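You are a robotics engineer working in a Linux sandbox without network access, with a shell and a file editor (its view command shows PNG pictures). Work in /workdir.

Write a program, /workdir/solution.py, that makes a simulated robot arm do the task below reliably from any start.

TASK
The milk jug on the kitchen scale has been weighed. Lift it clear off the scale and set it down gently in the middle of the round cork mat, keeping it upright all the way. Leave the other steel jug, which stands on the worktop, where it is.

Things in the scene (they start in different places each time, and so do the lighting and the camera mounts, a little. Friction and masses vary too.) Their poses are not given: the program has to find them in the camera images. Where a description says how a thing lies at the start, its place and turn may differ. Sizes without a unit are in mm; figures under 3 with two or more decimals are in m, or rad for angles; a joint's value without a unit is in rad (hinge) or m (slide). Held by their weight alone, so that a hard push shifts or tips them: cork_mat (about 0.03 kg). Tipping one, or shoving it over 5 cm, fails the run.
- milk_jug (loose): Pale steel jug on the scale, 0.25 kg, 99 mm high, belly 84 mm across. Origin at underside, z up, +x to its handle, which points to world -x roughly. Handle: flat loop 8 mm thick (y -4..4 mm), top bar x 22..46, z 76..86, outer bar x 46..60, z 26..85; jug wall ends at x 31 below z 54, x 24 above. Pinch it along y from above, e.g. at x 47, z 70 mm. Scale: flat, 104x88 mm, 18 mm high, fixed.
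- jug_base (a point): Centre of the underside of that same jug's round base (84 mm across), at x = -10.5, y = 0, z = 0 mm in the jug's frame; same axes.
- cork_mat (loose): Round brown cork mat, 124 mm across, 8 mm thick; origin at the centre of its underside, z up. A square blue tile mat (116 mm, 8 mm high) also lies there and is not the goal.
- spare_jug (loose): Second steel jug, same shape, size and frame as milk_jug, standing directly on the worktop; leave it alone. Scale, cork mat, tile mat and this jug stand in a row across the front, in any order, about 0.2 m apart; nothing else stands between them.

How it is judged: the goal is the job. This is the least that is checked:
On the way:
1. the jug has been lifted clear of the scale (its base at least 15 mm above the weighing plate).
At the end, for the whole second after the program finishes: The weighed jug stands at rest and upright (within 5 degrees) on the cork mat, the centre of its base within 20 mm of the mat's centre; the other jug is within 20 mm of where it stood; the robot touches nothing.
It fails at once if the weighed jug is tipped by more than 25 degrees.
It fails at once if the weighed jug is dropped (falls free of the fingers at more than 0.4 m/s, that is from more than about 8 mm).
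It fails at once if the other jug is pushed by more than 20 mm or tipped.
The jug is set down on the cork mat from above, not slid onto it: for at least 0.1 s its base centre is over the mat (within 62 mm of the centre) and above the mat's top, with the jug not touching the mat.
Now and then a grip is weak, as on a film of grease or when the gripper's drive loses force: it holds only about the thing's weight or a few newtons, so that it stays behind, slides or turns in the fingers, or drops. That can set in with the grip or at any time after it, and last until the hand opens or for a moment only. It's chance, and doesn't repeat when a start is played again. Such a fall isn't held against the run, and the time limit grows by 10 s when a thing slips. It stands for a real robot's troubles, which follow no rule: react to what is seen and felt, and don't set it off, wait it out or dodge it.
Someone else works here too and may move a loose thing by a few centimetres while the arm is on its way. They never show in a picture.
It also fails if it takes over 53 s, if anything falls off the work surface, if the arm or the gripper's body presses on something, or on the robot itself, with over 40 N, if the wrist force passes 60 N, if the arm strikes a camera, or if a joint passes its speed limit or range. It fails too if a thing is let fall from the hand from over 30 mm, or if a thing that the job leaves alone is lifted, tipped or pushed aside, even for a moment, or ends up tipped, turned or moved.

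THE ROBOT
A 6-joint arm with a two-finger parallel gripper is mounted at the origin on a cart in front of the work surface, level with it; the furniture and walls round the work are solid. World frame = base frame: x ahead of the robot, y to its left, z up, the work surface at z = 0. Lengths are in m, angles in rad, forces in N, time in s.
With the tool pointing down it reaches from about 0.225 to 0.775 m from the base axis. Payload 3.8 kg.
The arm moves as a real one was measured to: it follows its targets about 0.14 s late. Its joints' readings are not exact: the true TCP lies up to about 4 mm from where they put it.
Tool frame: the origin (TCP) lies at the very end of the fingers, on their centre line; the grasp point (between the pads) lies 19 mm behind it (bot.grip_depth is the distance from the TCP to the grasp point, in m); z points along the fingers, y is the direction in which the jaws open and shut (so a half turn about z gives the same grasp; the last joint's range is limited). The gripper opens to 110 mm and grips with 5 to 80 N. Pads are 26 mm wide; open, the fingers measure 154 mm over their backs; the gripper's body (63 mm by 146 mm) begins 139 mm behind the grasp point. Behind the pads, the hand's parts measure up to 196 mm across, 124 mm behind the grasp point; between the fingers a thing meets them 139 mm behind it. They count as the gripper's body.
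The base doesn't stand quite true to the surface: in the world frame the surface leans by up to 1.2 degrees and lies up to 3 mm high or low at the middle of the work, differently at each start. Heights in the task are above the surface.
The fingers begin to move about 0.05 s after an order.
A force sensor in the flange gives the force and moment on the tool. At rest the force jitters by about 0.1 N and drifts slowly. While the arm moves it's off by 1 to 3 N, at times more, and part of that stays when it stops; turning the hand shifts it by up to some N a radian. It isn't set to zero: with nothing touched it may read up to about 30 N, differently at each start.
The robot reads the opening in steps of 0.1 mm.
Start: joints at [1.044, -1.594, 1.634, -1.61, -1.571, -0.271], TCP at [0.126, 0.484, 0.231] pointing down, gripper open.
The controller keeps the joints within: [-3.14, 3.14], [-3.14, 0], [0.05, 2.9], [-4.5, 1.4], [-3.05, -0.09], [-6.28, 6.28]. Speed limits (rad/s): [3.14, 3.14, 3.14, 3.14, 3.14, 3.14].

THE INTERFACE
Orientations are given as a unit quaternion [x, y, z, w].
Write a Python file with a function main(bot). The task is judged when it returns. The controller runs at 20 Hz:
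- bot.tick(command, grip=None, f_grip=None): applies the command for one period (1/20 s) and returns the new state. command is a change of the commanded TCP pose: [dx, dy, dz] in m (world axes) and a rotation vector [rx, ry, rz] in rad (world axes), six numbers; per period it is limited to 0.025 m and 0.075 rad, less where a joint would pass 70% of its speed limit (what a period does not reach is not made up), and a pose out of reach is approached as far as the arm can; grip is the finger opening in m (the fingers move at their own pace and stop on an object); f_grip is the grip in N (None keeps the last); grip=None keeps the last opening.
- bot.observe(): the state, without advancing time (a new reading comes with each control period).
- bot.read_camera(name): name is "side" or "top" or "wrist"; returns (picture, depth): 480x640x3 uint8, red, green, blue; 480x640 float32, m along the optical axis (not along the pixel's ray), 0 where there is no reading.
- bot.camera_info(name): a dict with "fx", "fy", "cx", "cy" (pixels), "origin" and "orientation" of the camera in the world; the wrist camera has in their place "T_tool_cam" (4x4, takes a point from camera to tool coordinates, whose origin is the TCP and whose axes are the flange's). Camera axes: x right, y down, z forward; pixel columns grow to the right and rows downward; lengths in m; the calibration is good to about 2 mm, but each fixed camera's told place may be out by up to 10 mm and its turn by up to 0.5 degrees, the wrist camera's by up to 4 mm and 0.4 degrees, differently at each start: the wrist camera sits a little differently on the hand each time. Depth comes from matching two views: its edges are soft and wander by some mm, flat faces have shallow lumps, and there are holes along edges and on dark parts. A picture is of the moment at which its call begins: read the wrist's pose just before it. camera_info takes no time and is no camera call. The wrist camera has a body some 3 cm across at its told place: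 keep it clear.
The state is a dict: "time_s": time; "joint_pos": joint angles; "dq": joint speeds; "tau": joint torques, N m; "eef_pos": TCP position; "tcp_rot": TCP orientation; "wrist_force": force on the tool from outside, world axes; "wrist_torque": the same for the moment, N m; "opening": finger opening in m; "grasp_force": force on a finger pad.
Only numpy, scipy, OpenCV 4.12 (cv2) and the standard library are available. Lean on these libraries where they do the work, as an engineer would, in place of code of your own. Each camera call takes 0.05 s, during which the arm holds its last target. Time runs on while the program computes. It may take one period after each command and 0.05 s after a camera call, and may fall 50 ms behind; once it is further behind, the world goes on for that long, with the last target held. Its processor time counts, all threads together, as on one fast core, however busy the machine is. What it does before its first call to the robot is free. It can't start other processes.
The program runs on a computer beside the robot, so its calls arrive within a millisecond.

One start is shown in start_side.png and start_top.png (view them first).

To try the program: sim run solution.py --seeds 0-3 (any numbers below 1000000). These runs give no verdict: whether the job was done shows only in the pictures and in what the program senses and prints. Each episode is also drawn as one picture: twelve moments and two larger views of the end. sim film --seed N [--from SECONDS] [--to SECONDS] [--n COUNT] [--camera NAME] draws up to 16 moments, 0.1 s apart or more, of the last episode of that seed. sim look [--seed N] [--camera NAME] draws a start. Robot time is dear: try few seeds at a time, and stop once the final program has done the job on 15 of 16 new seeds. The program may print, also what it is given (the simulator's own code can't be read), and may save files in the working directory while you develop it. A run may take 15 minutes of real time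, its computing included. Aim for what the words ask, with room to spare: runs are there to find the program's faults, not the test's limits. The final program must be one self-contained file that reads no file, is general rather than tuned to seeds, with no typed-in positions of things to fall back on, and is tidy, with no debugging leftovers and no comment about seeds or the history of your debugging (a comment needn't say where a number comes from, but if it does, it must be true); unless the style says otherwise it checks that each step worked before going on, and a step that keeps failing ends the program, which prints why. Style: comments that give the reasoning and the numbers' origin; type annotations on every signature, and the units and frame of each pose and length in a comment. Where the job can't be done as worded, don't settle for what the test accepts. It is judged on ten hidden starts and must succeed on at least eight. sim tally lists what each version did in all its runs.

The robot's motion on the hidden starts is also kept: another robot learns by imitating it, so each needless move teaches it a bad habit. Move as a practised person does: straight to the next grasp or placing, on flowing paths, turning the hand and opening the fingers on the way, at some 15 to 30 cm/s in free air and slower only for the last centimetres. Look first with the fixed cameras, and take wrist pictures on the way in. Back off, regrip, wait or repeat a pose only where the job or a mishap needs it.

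View /workdir/start_side.png

View /workdir/start_top.png

```bash
cd /workdir; ls -la; sim --help; sim run --help; sim look --help; sim film --help; python3 -c "import matplotlib; print(1)"; nproc
```

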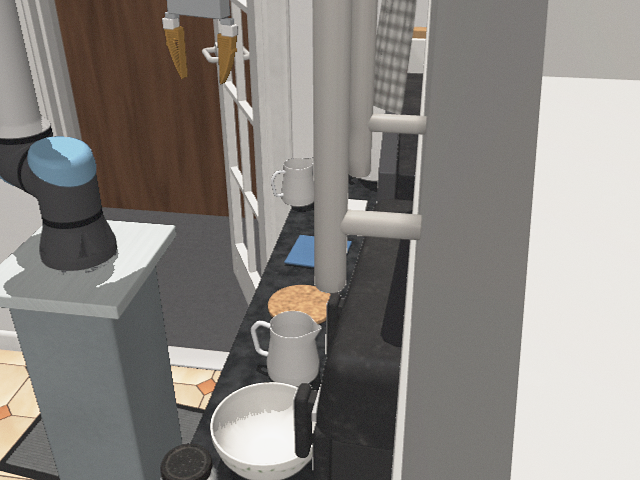

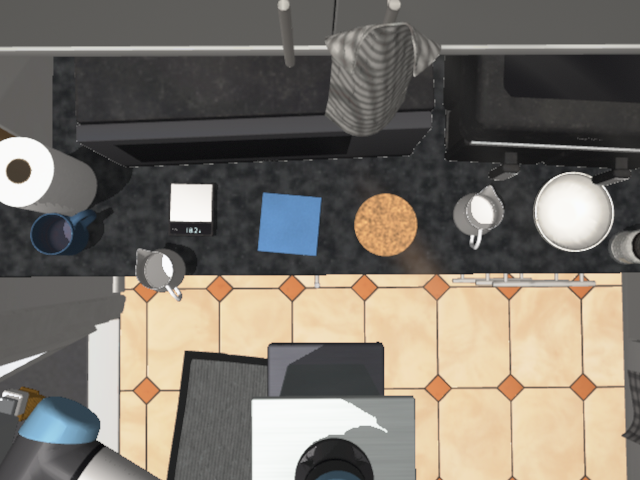

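```text
total 788
drwxr-xr-x  3 agent agent   4096 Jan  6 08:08 .
drwxr-xr-x 23 root  root    4096 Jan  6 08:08 ..
drwxr-xr-x  2 agent agent   4096 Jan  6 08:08 pics
-rw-r--r--  1 agent agent 459504 Jan  1  1970 start_side.png
-rw-r--r--  1 agent agent 330214 Jan  1  1970 start_top.png
usage: sim [-h] {run,look,film,tally} ...

positional arguments:
  {run,look,film,tally}

options:
  -h, --help            show this help message and exit
usage: sim run [-h] [--seeds SEEDS] [--film] program

positional arguments:
  program

options:
  -h, --help     show this help message and exit
  --seeds SEEDS
  --film
usage: sim look [-h] [--seed SEED] [--camera CAMERA]

options:
  -h, --help       show this help message and exit
  --seed SEED
  --camera CAMERA
usage: sim film [-h] [--seed SEED] [--from START] [--to STOP] [--n N]
                [--camera CAMERA]

options:
  -h, --help       show this help message and exit
  --seed SEED
  --from START
  --to STOP
  --n N
  --camera CAMERA
4
Traceback (most recent call last):
  File "<string>", line 1, in <module>
    import matplotlib; print(1)
    ^^^^^^^^^^^^^^^^^
ModuleNotFoundError: No module named 'matplotlib'
```

```bash
cd /workdir; for s in 0 1 2 3; do sim look --seed $s --camera top; done; sim look --seed 0; ls pics; sim tally
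```

```text
picture: /workdir/pics/look_1.png
picture: /workdir/pics/look_2.png
picture: /workdir/pics/look_3.png
picture: /workdir/pics/look_4.png
picture: /workdir/pics/look_5.png
look_1.png
look_2.png
look_3.png
look_4.png
look_5.png
no runs yet
```

```bash
cd /workdir; python3 -c "
import cv2,numpy as np
I=[cv2.imread(f'pics/look_{i}.png') for i in range(1,6)]
print([i.shape for i in I])
cv2.imwrite('m.png',np.vstack([np.hstack(I[:2]),np.hstack(I[2:4])]))"
```

View /workdir/m.png

View /workdir/pics/look_5.png

```text
[(480, 640, 3), (480, 640, 3), (480, 640, 3), (480, 640, 3), (480, 640, 3)]
```

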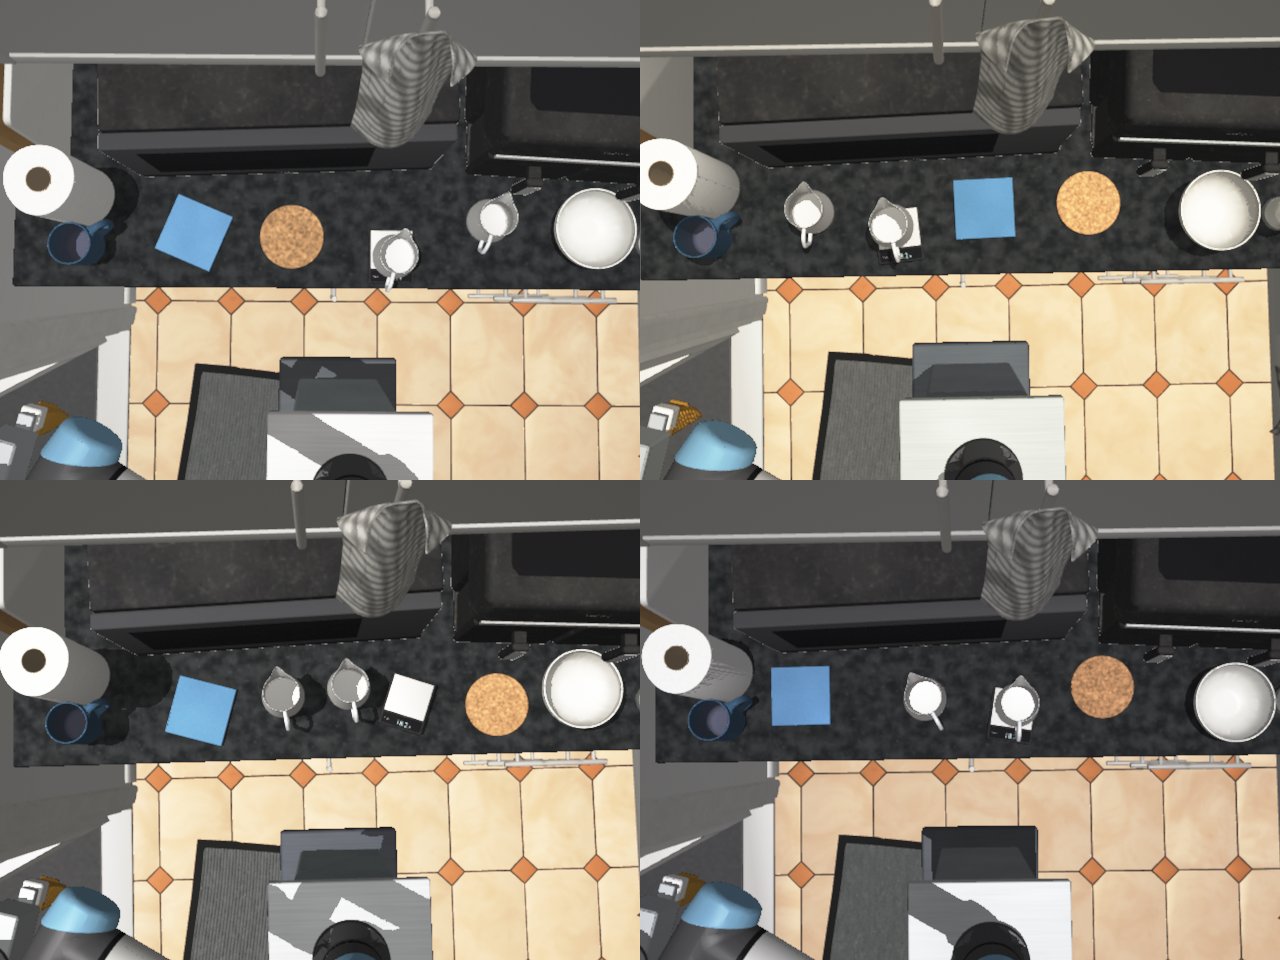

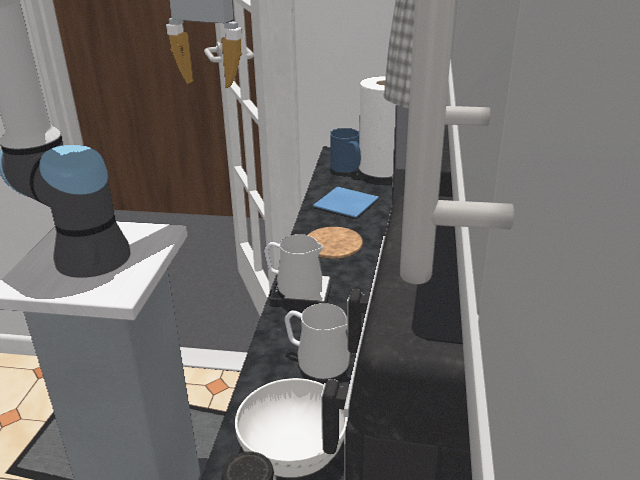

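```bash
cd /workdir; mkdir -p dev; cat > dev/probe.py <<'E'
import numpy as np, pickle, time
def main(bot):
    out=[]
    for k in range(2):
        d={'state':bot.observe()}
        for c in ('top','side','wrist'):
            d[c]=bot.read_camera(c); d[c+'_info']=bot.camera_info(c)
        out.append(d)
        if k==0:
            for i in range(40): bot.tick([0]*6)
    print(out[0]['state'], [out[0][c+'_info'] for c in ('top','side','wrist')], bot.grip_depth)
    pickle.dump(out,open('dev/probe_%d.pkl'%time.time_ns(),'wb'))
E
sim run dev/probe.py --seeds 2; sim run dev/probe.py --seeds 0; ls dev
```

```text
seed 2: ran (3.6 s)
  peaks (forces smoothed over 0.04 s; joint_speed as a share of its limit): {'wrist_N': 0.02, 'joint_speed': 0.0}
  printed:
    {'time_s': 0.0, 'joint_pos': array([ 1.0437  , -1.594296,  1.6338  , -1.610304, -1.5708  , -0.271296]), 'dq': array([-0.0010329 , -0.00124023,  0.00174568,  0.00157301,  0.00195567,
           -0.00271357]), 'tau': array([ 1.58679840e-01, -2.41999957e+01, -2.44998013e+01, -2.81777835e+00,
           -2.12620974e-02, -3.09638583e-02]), 'eef_pos': array([0.12650082, 0.4837321 , 0.23110148]), 'tcp_rot': array([-6.11138374e-01,  7.91523776e-01, -1.00953169e-06,  2.39312842e-06]), 'wrist_force': array([ -0.37472696,  -3.44963943, -13.73993035]), 'wrist_torque': array([-0.04512997, -0.19916249,  0.0527645 ]), 'grasp_force': 0.0, 'opening': 0.11051899999999999} [{'fx': 696.6768980312942, 'fy': 696.6768980312942, 'cx': 317.8706394453385, 'cy': 237.03676427390033, 'origin': array([0.39002335, 0.02836669, 1.38389488]), 'orientation': array([-0.69579686,  0.71745391, -0.01619048,  0.02940221])}, {'fx': 653.2020285176561, 'fy': 653.2020285176561, 'cx': 318.7842360194572, 'cy': 241.66533837779525, 'origin': array([ 0.66703856, -1.0836469 ,  0.70787944]), 'orientation': array([ 0.8602451 ,  0.0625314 , -0.04001639, -0.50444711])}, {'fx': 340.80772598088885, 'fy': 340.80772598088885, 'cx': 319.63762537368405, 'cy': 241.07095839898355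, 'T_tool_cam': array([[ 5.45944814e-04,  9.73111131e-01,  2.30335469e-01,
            -7.53879052e-02],
           [-9.99999814e-01,  4.68691033e-04,  3.90110354e-04,
             8.90966458e-03],
           [ 2.71664559e-04, -2.30335639e-01,  9.73111206e-01,
            -2.19565672e-01],
           [ 0.00000000e+00,  0.00000000e+00,  0.00000000e+00,
             1.00000000e+00]])}] 0.0189
seed 2 drawn, picture: /workdir/pics/film_1_2.png
1 run
seed 0: ran (3.6 s)
  peaks (forces smoothed over 0.04 s; joint_speed as a share of its limit): {'wrist_N': 0.03, 'joint_speed': 0.0}
  printed:
    {'time_s': 0.0, 'joint_pos': array([ 1.0437  , -1.594296,  1.6338  , -1.610304, -1.5708  , -0.271308]), 'dq': array([ 0.00170852, -0.00112774, -0.00274945, -0.00163855, -0.00256856,
            0.0003105 ]), 'tau': array([ 4.02472414e-02, -2.39216822e+01, -2.45146435e+01, -2.82826854e+00,
           -3.03551875e-02,  1.72085790e-02]), 'eef_pos': array([0.12650082, 0.4837321 , 0.23110148]), 'tcp_rot': array([-6.11143124e-01,  7.91520109e-01, -1.00954605e-06,  2.39312236e-06]), 'wrist_force': array([  5.00408449,   9.55247345, -15.99622205]), 'wrist_torque': array([ 0.40581667, -0.0382042 ,  0.10524721]), 'grasp_force': 0.0, 'opening': 0.11051899999999999} [{'fx': 696.6768980312942, 'fy': 696.6768980312942, 'cx': 317.8706394453385, 'cy': 237.03676427390033, 'origin': array([0.41075859, 0.05103385, 1.36207006]), 'orientation': array([-0.7066016 ,  0.70692939, -0.01819983,  0.02517512])}, {'fx': 653.2020285176561, 'fy': 653.2020285176561, 'cx': 318.7842360194572, 'cy': 241.66533837779525, 'origin': array([ 0.6459177 , -1.08350181,  0.69404755]), 'orientation': array([ 0.86199022,  0.05738087, -0.04568452, -0.50159068])}, {'fx': 340.80772598088885, 'fy': 340.80772598088885, 'cx': 319.63762537368405, 'cy': 241.07095839898355, 'T_tool_cam': array([[ 5.45944814e-04,  9.73111131e-01,  2.30335469e-01,
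            -7.53937182e-02],
           [-9.99999814e-01,  4.68691033e-04,  3.90110354e-04,
             8.89743261e-03],
           [ 2.71664559e-04, -2.30335639e-01,  9.73111206e-01,
            -2.19559391e-01],
           [ 0.00000000e+00,  0.00000000e+00,  0.00000000e+00,
             1.00000000e+00]])}] 0.0189
seed 0 drawn, picture: /workdir/pics/film_2_0.png
1 run
probe.py
probe_1799222972009998315.pkl
probe_1799222981099872995.pkl
```

View /workdir/pics/film_1_2.png

```bash
cd /workdir; cat > dev/u.py <<'E'
import numpy as np, cv2, pickle, glob
from scipy.spatial.transform import Rotation as R
def cloud(depth,info,T=None):
    v,u=np.mgrid[:480,:640]
    P=np.dstack([(u-info['cx'])/info['fx']*depth,(v-info['cy'])/info['fy']*depth,depth])
    if T is None:
        return P@R.from_quat(info['orientation']).as_matrix().T+info['origin']
    return P@T[:3,:3].T+T[:3,3]
def hm(z,lo,hi,valid):
    im=cv2.applyColorMap(np.clip((z-lo)/(hi-lo)*255,0,255).astype(np.uint8),cv2.COLORMAP_TURBO); im[~valid]=0; return im
E
python3 -c "
import sys; sys.path.insert(0,'dev')
from u import *
rows=[]
for f in sorted(glob.glob('dev/probe_*.pkl')):
    o=pickle.load(open(f,'rb'))
    d=o[0]; P=cloud(d['top'][1],d['top_info'])
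    rows.append(np.hstack([o[1]['top'][0][...,::-1],hm(P[...,2],-.02,.13,d['top'][1]>0),hm(P[...,2],0,.7,d['top'][1]>0)]))
cv2.imwrite('m.png',np.vstack(rows))
"
```

View /workdir/m.png

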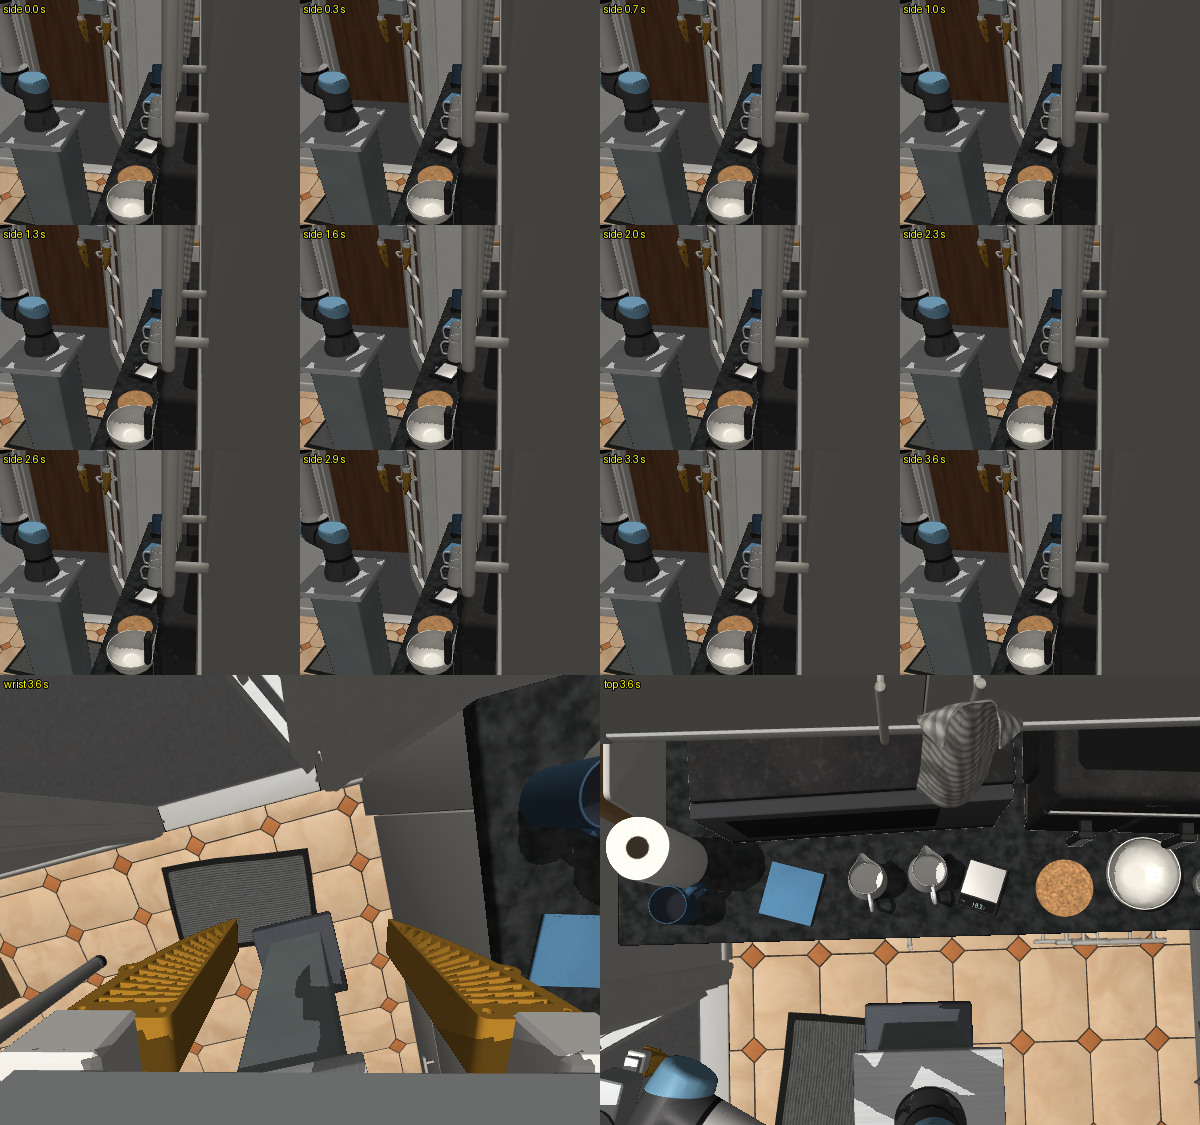

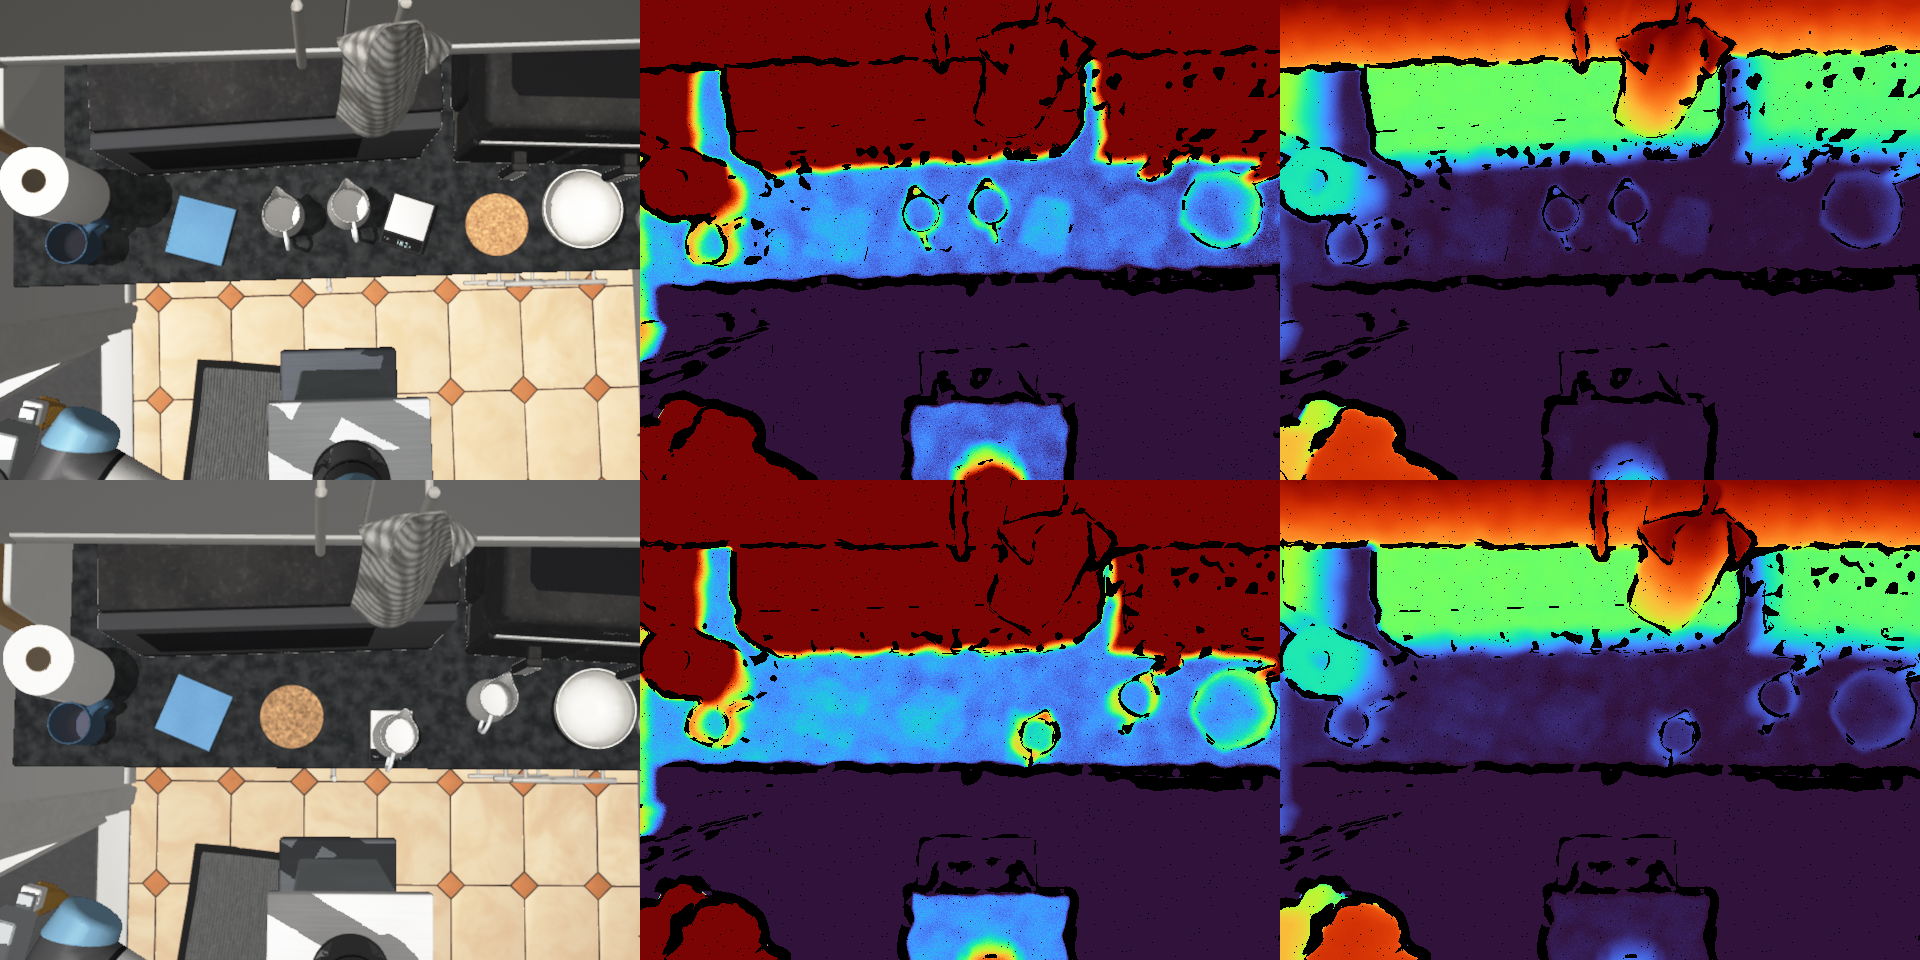

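```bash
cd /workdir; for s in $(seq 4 27); do sim look --seed $s --camera top; done >/dev/null; python3 -c "
import cv2,numpy as np
I=[cv2.imread(f'pics/look_{i}.png')[130:320] for i in range(6,30)]
for k,i in enumerate(I): cv2.putText(i,str(k+4),(5,20),0,.7,(0,255,255),2)
cv2.imwrite('m.png',np.vstack([np.hstack(I[i:i+3]) for i in range(0,24,3)]))
import sys; sys.path.insert(0,'dev')
from u import *
f=sorted(glob.glob('dev/probe_*.pkl'))[1]
d=pickle.load(open(f,'rb'))[0]
top=np.zeros((900,1600,3),np.uint8); side=np.zeros((900,900,3),np.uint8)
H=np.full((900,1600),-1.)
for c in ('top','side'):
    P=cloud(d[c][1],d[c+'_info'])[d[c][1]>0]; C=d[c][0][d[c][1]>0][:,::-1]
    r=((0.9-P[:,0])*500).astype(int); q=((0.8-P[:,1])*500).astype(int)
    ok=(r>=0)&(r<450)&(q>=0)&(q<800)&(P[:,2]<.9)
    np.maximum.at(H,(r[ok],q[ok]),P[ok,2])
    ok=(abs(P[:,1])<.42)&(P[:,0]>0)&(P[:,0]<.9)&(P[:,2]>-.05)&(P[:,2]<.85)
    side[((.85-P[ok,2])*1000).astype(int),(P[ok,0]*1000).astype(int)]=np.maximum(C[ok],80)
top=cv2.resize(hm(H[:450,:800],-.05,.7,H[:450,:800]>-.1),None,fx=2,fy=2,interpolation=0)
for i in range(0,1600,100):
    cv2.line(top,(i,0),(i,900),(90,90,90)); cv2.putText(top,'%.1f'%(.8-i/1000),(i,890),0,.5,(255,255,255))
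    cv2.line(top,(0,i),(1600,i),(90,90,90)); cv2.putText(top,'%.1f'%(.9-i/1000),(0,i),0,.5,(255,255,255))
    cv2.line(side,(i,0),(i,900),(50,50,50)); cv2.putText(side,'%.1f'%(i/1000),(i,890),0,.5,(255,255,255))
    cv2.line(side,(0,i+50),(900,i+50),(50,50,50)); cv2.putText(side,'%.1f'%(.8-i/1000),(0,i+50),0,.5,(255,255,255))
cv2.imwrite('m2.png',np.hstack([top,side]))
"
```

View /workdir/m.png

View /workdir/m2.png

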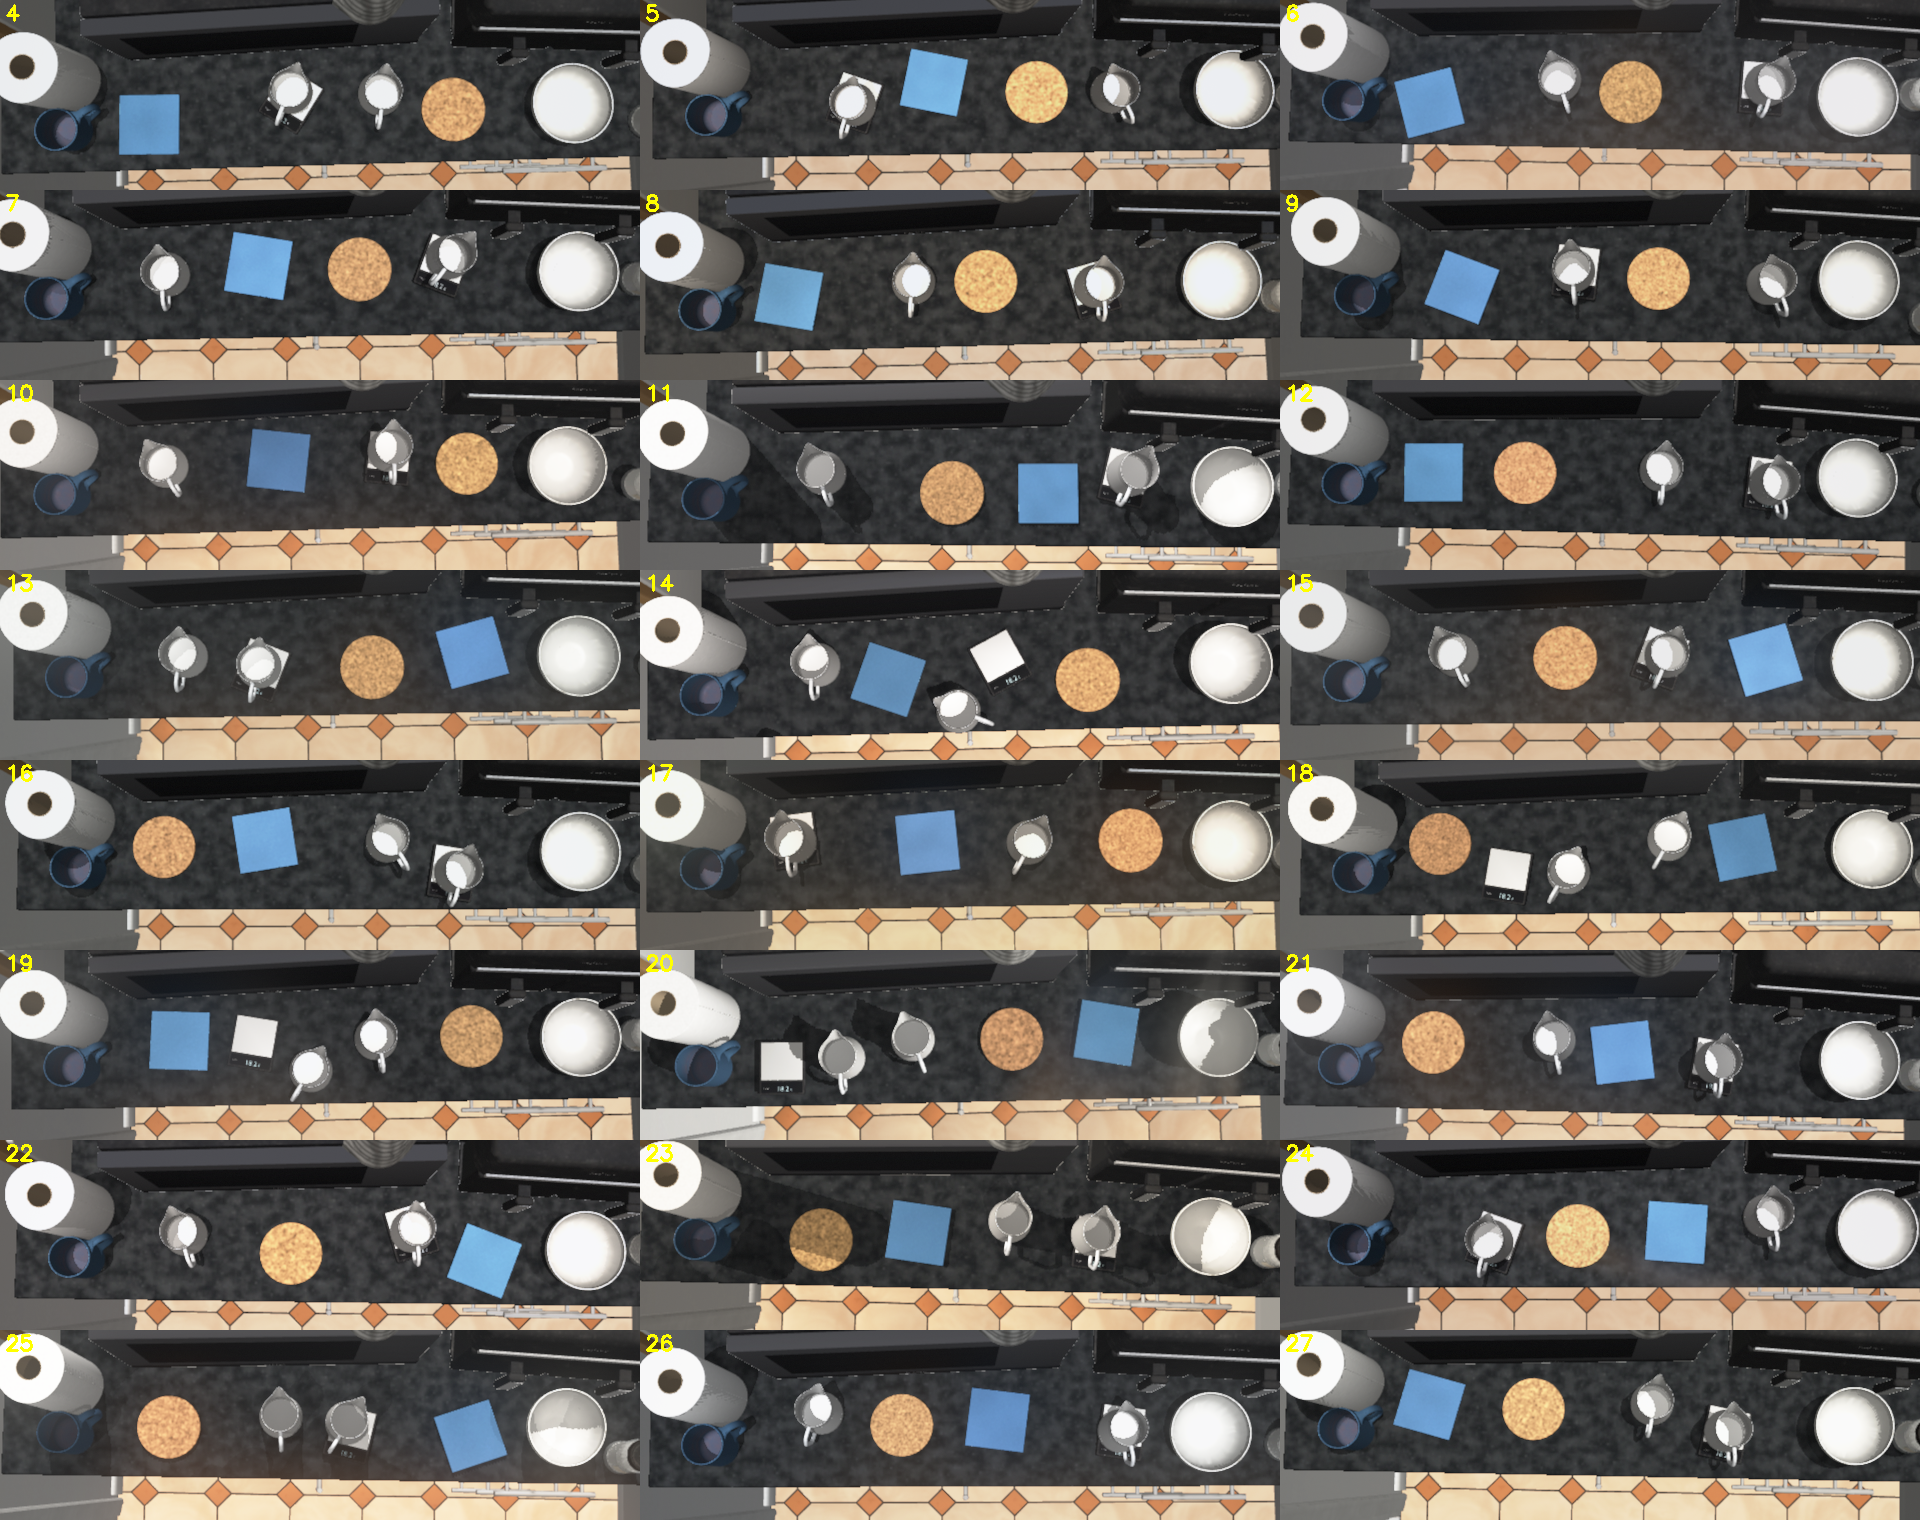

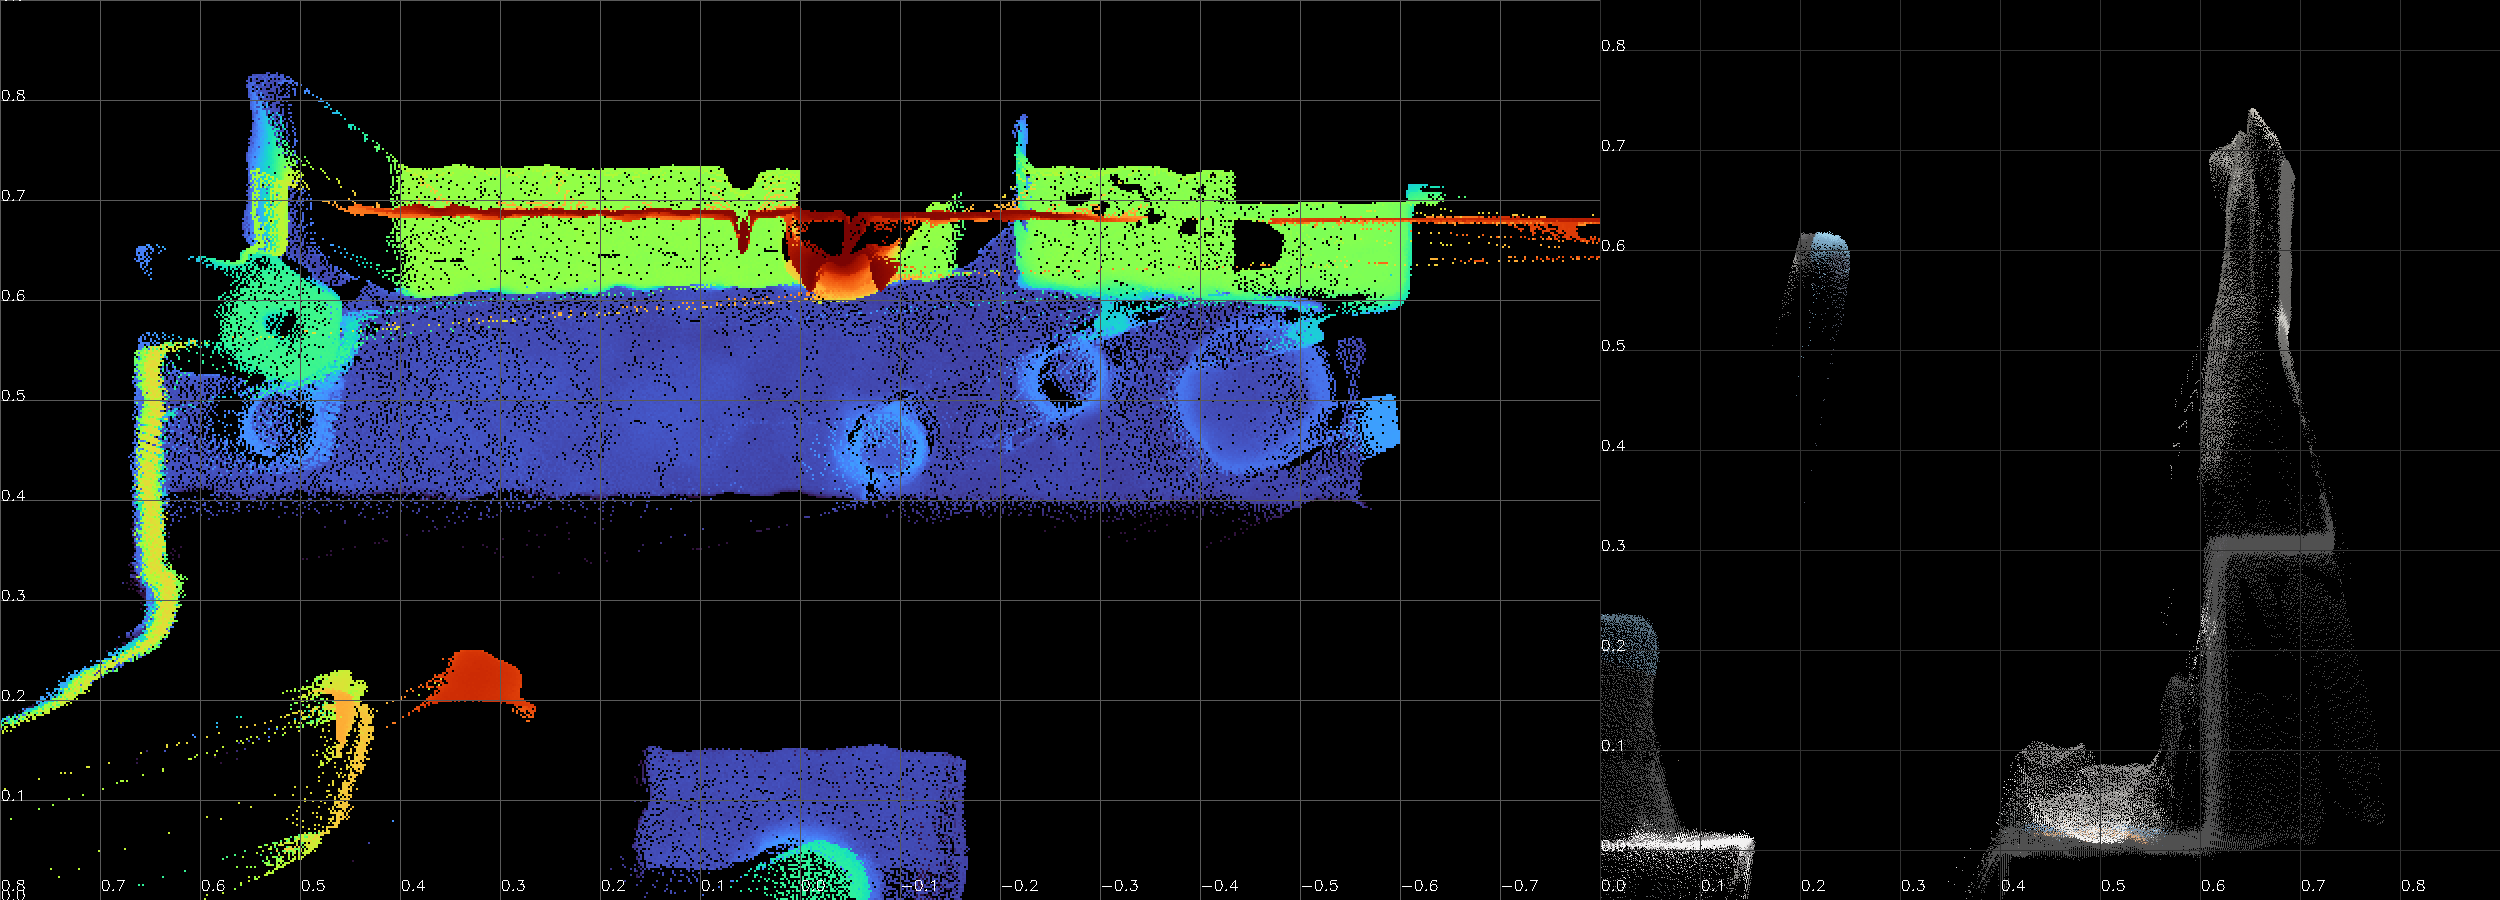

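```bash
cd /workdir; python3 -c "
import sys; sys.path.insert(0,'dev')
from u import *
rows=[]
for f,(a,b) in zip(sorted(glob.glob('dev/probe_*.pkl')),((245,445),(350,550))):
    o=pickle.load(open(f,'rb'))
    d=o[0]; P=cloud(d['top'][1],d['top_info'])
    s=np.s_[165:300,a:b]
    rows.append(cv2.resize(np.hstack([d['top'][0][...,::-1][s],hm(P[...,2],-.01,.12,d['top'][1]>0)[s]]),None,fx=4.5,fy=4.5,interpolation=0))
cv2.imwrite('m.png',np.vstack(rows))
"
```

View /workdir/m.png

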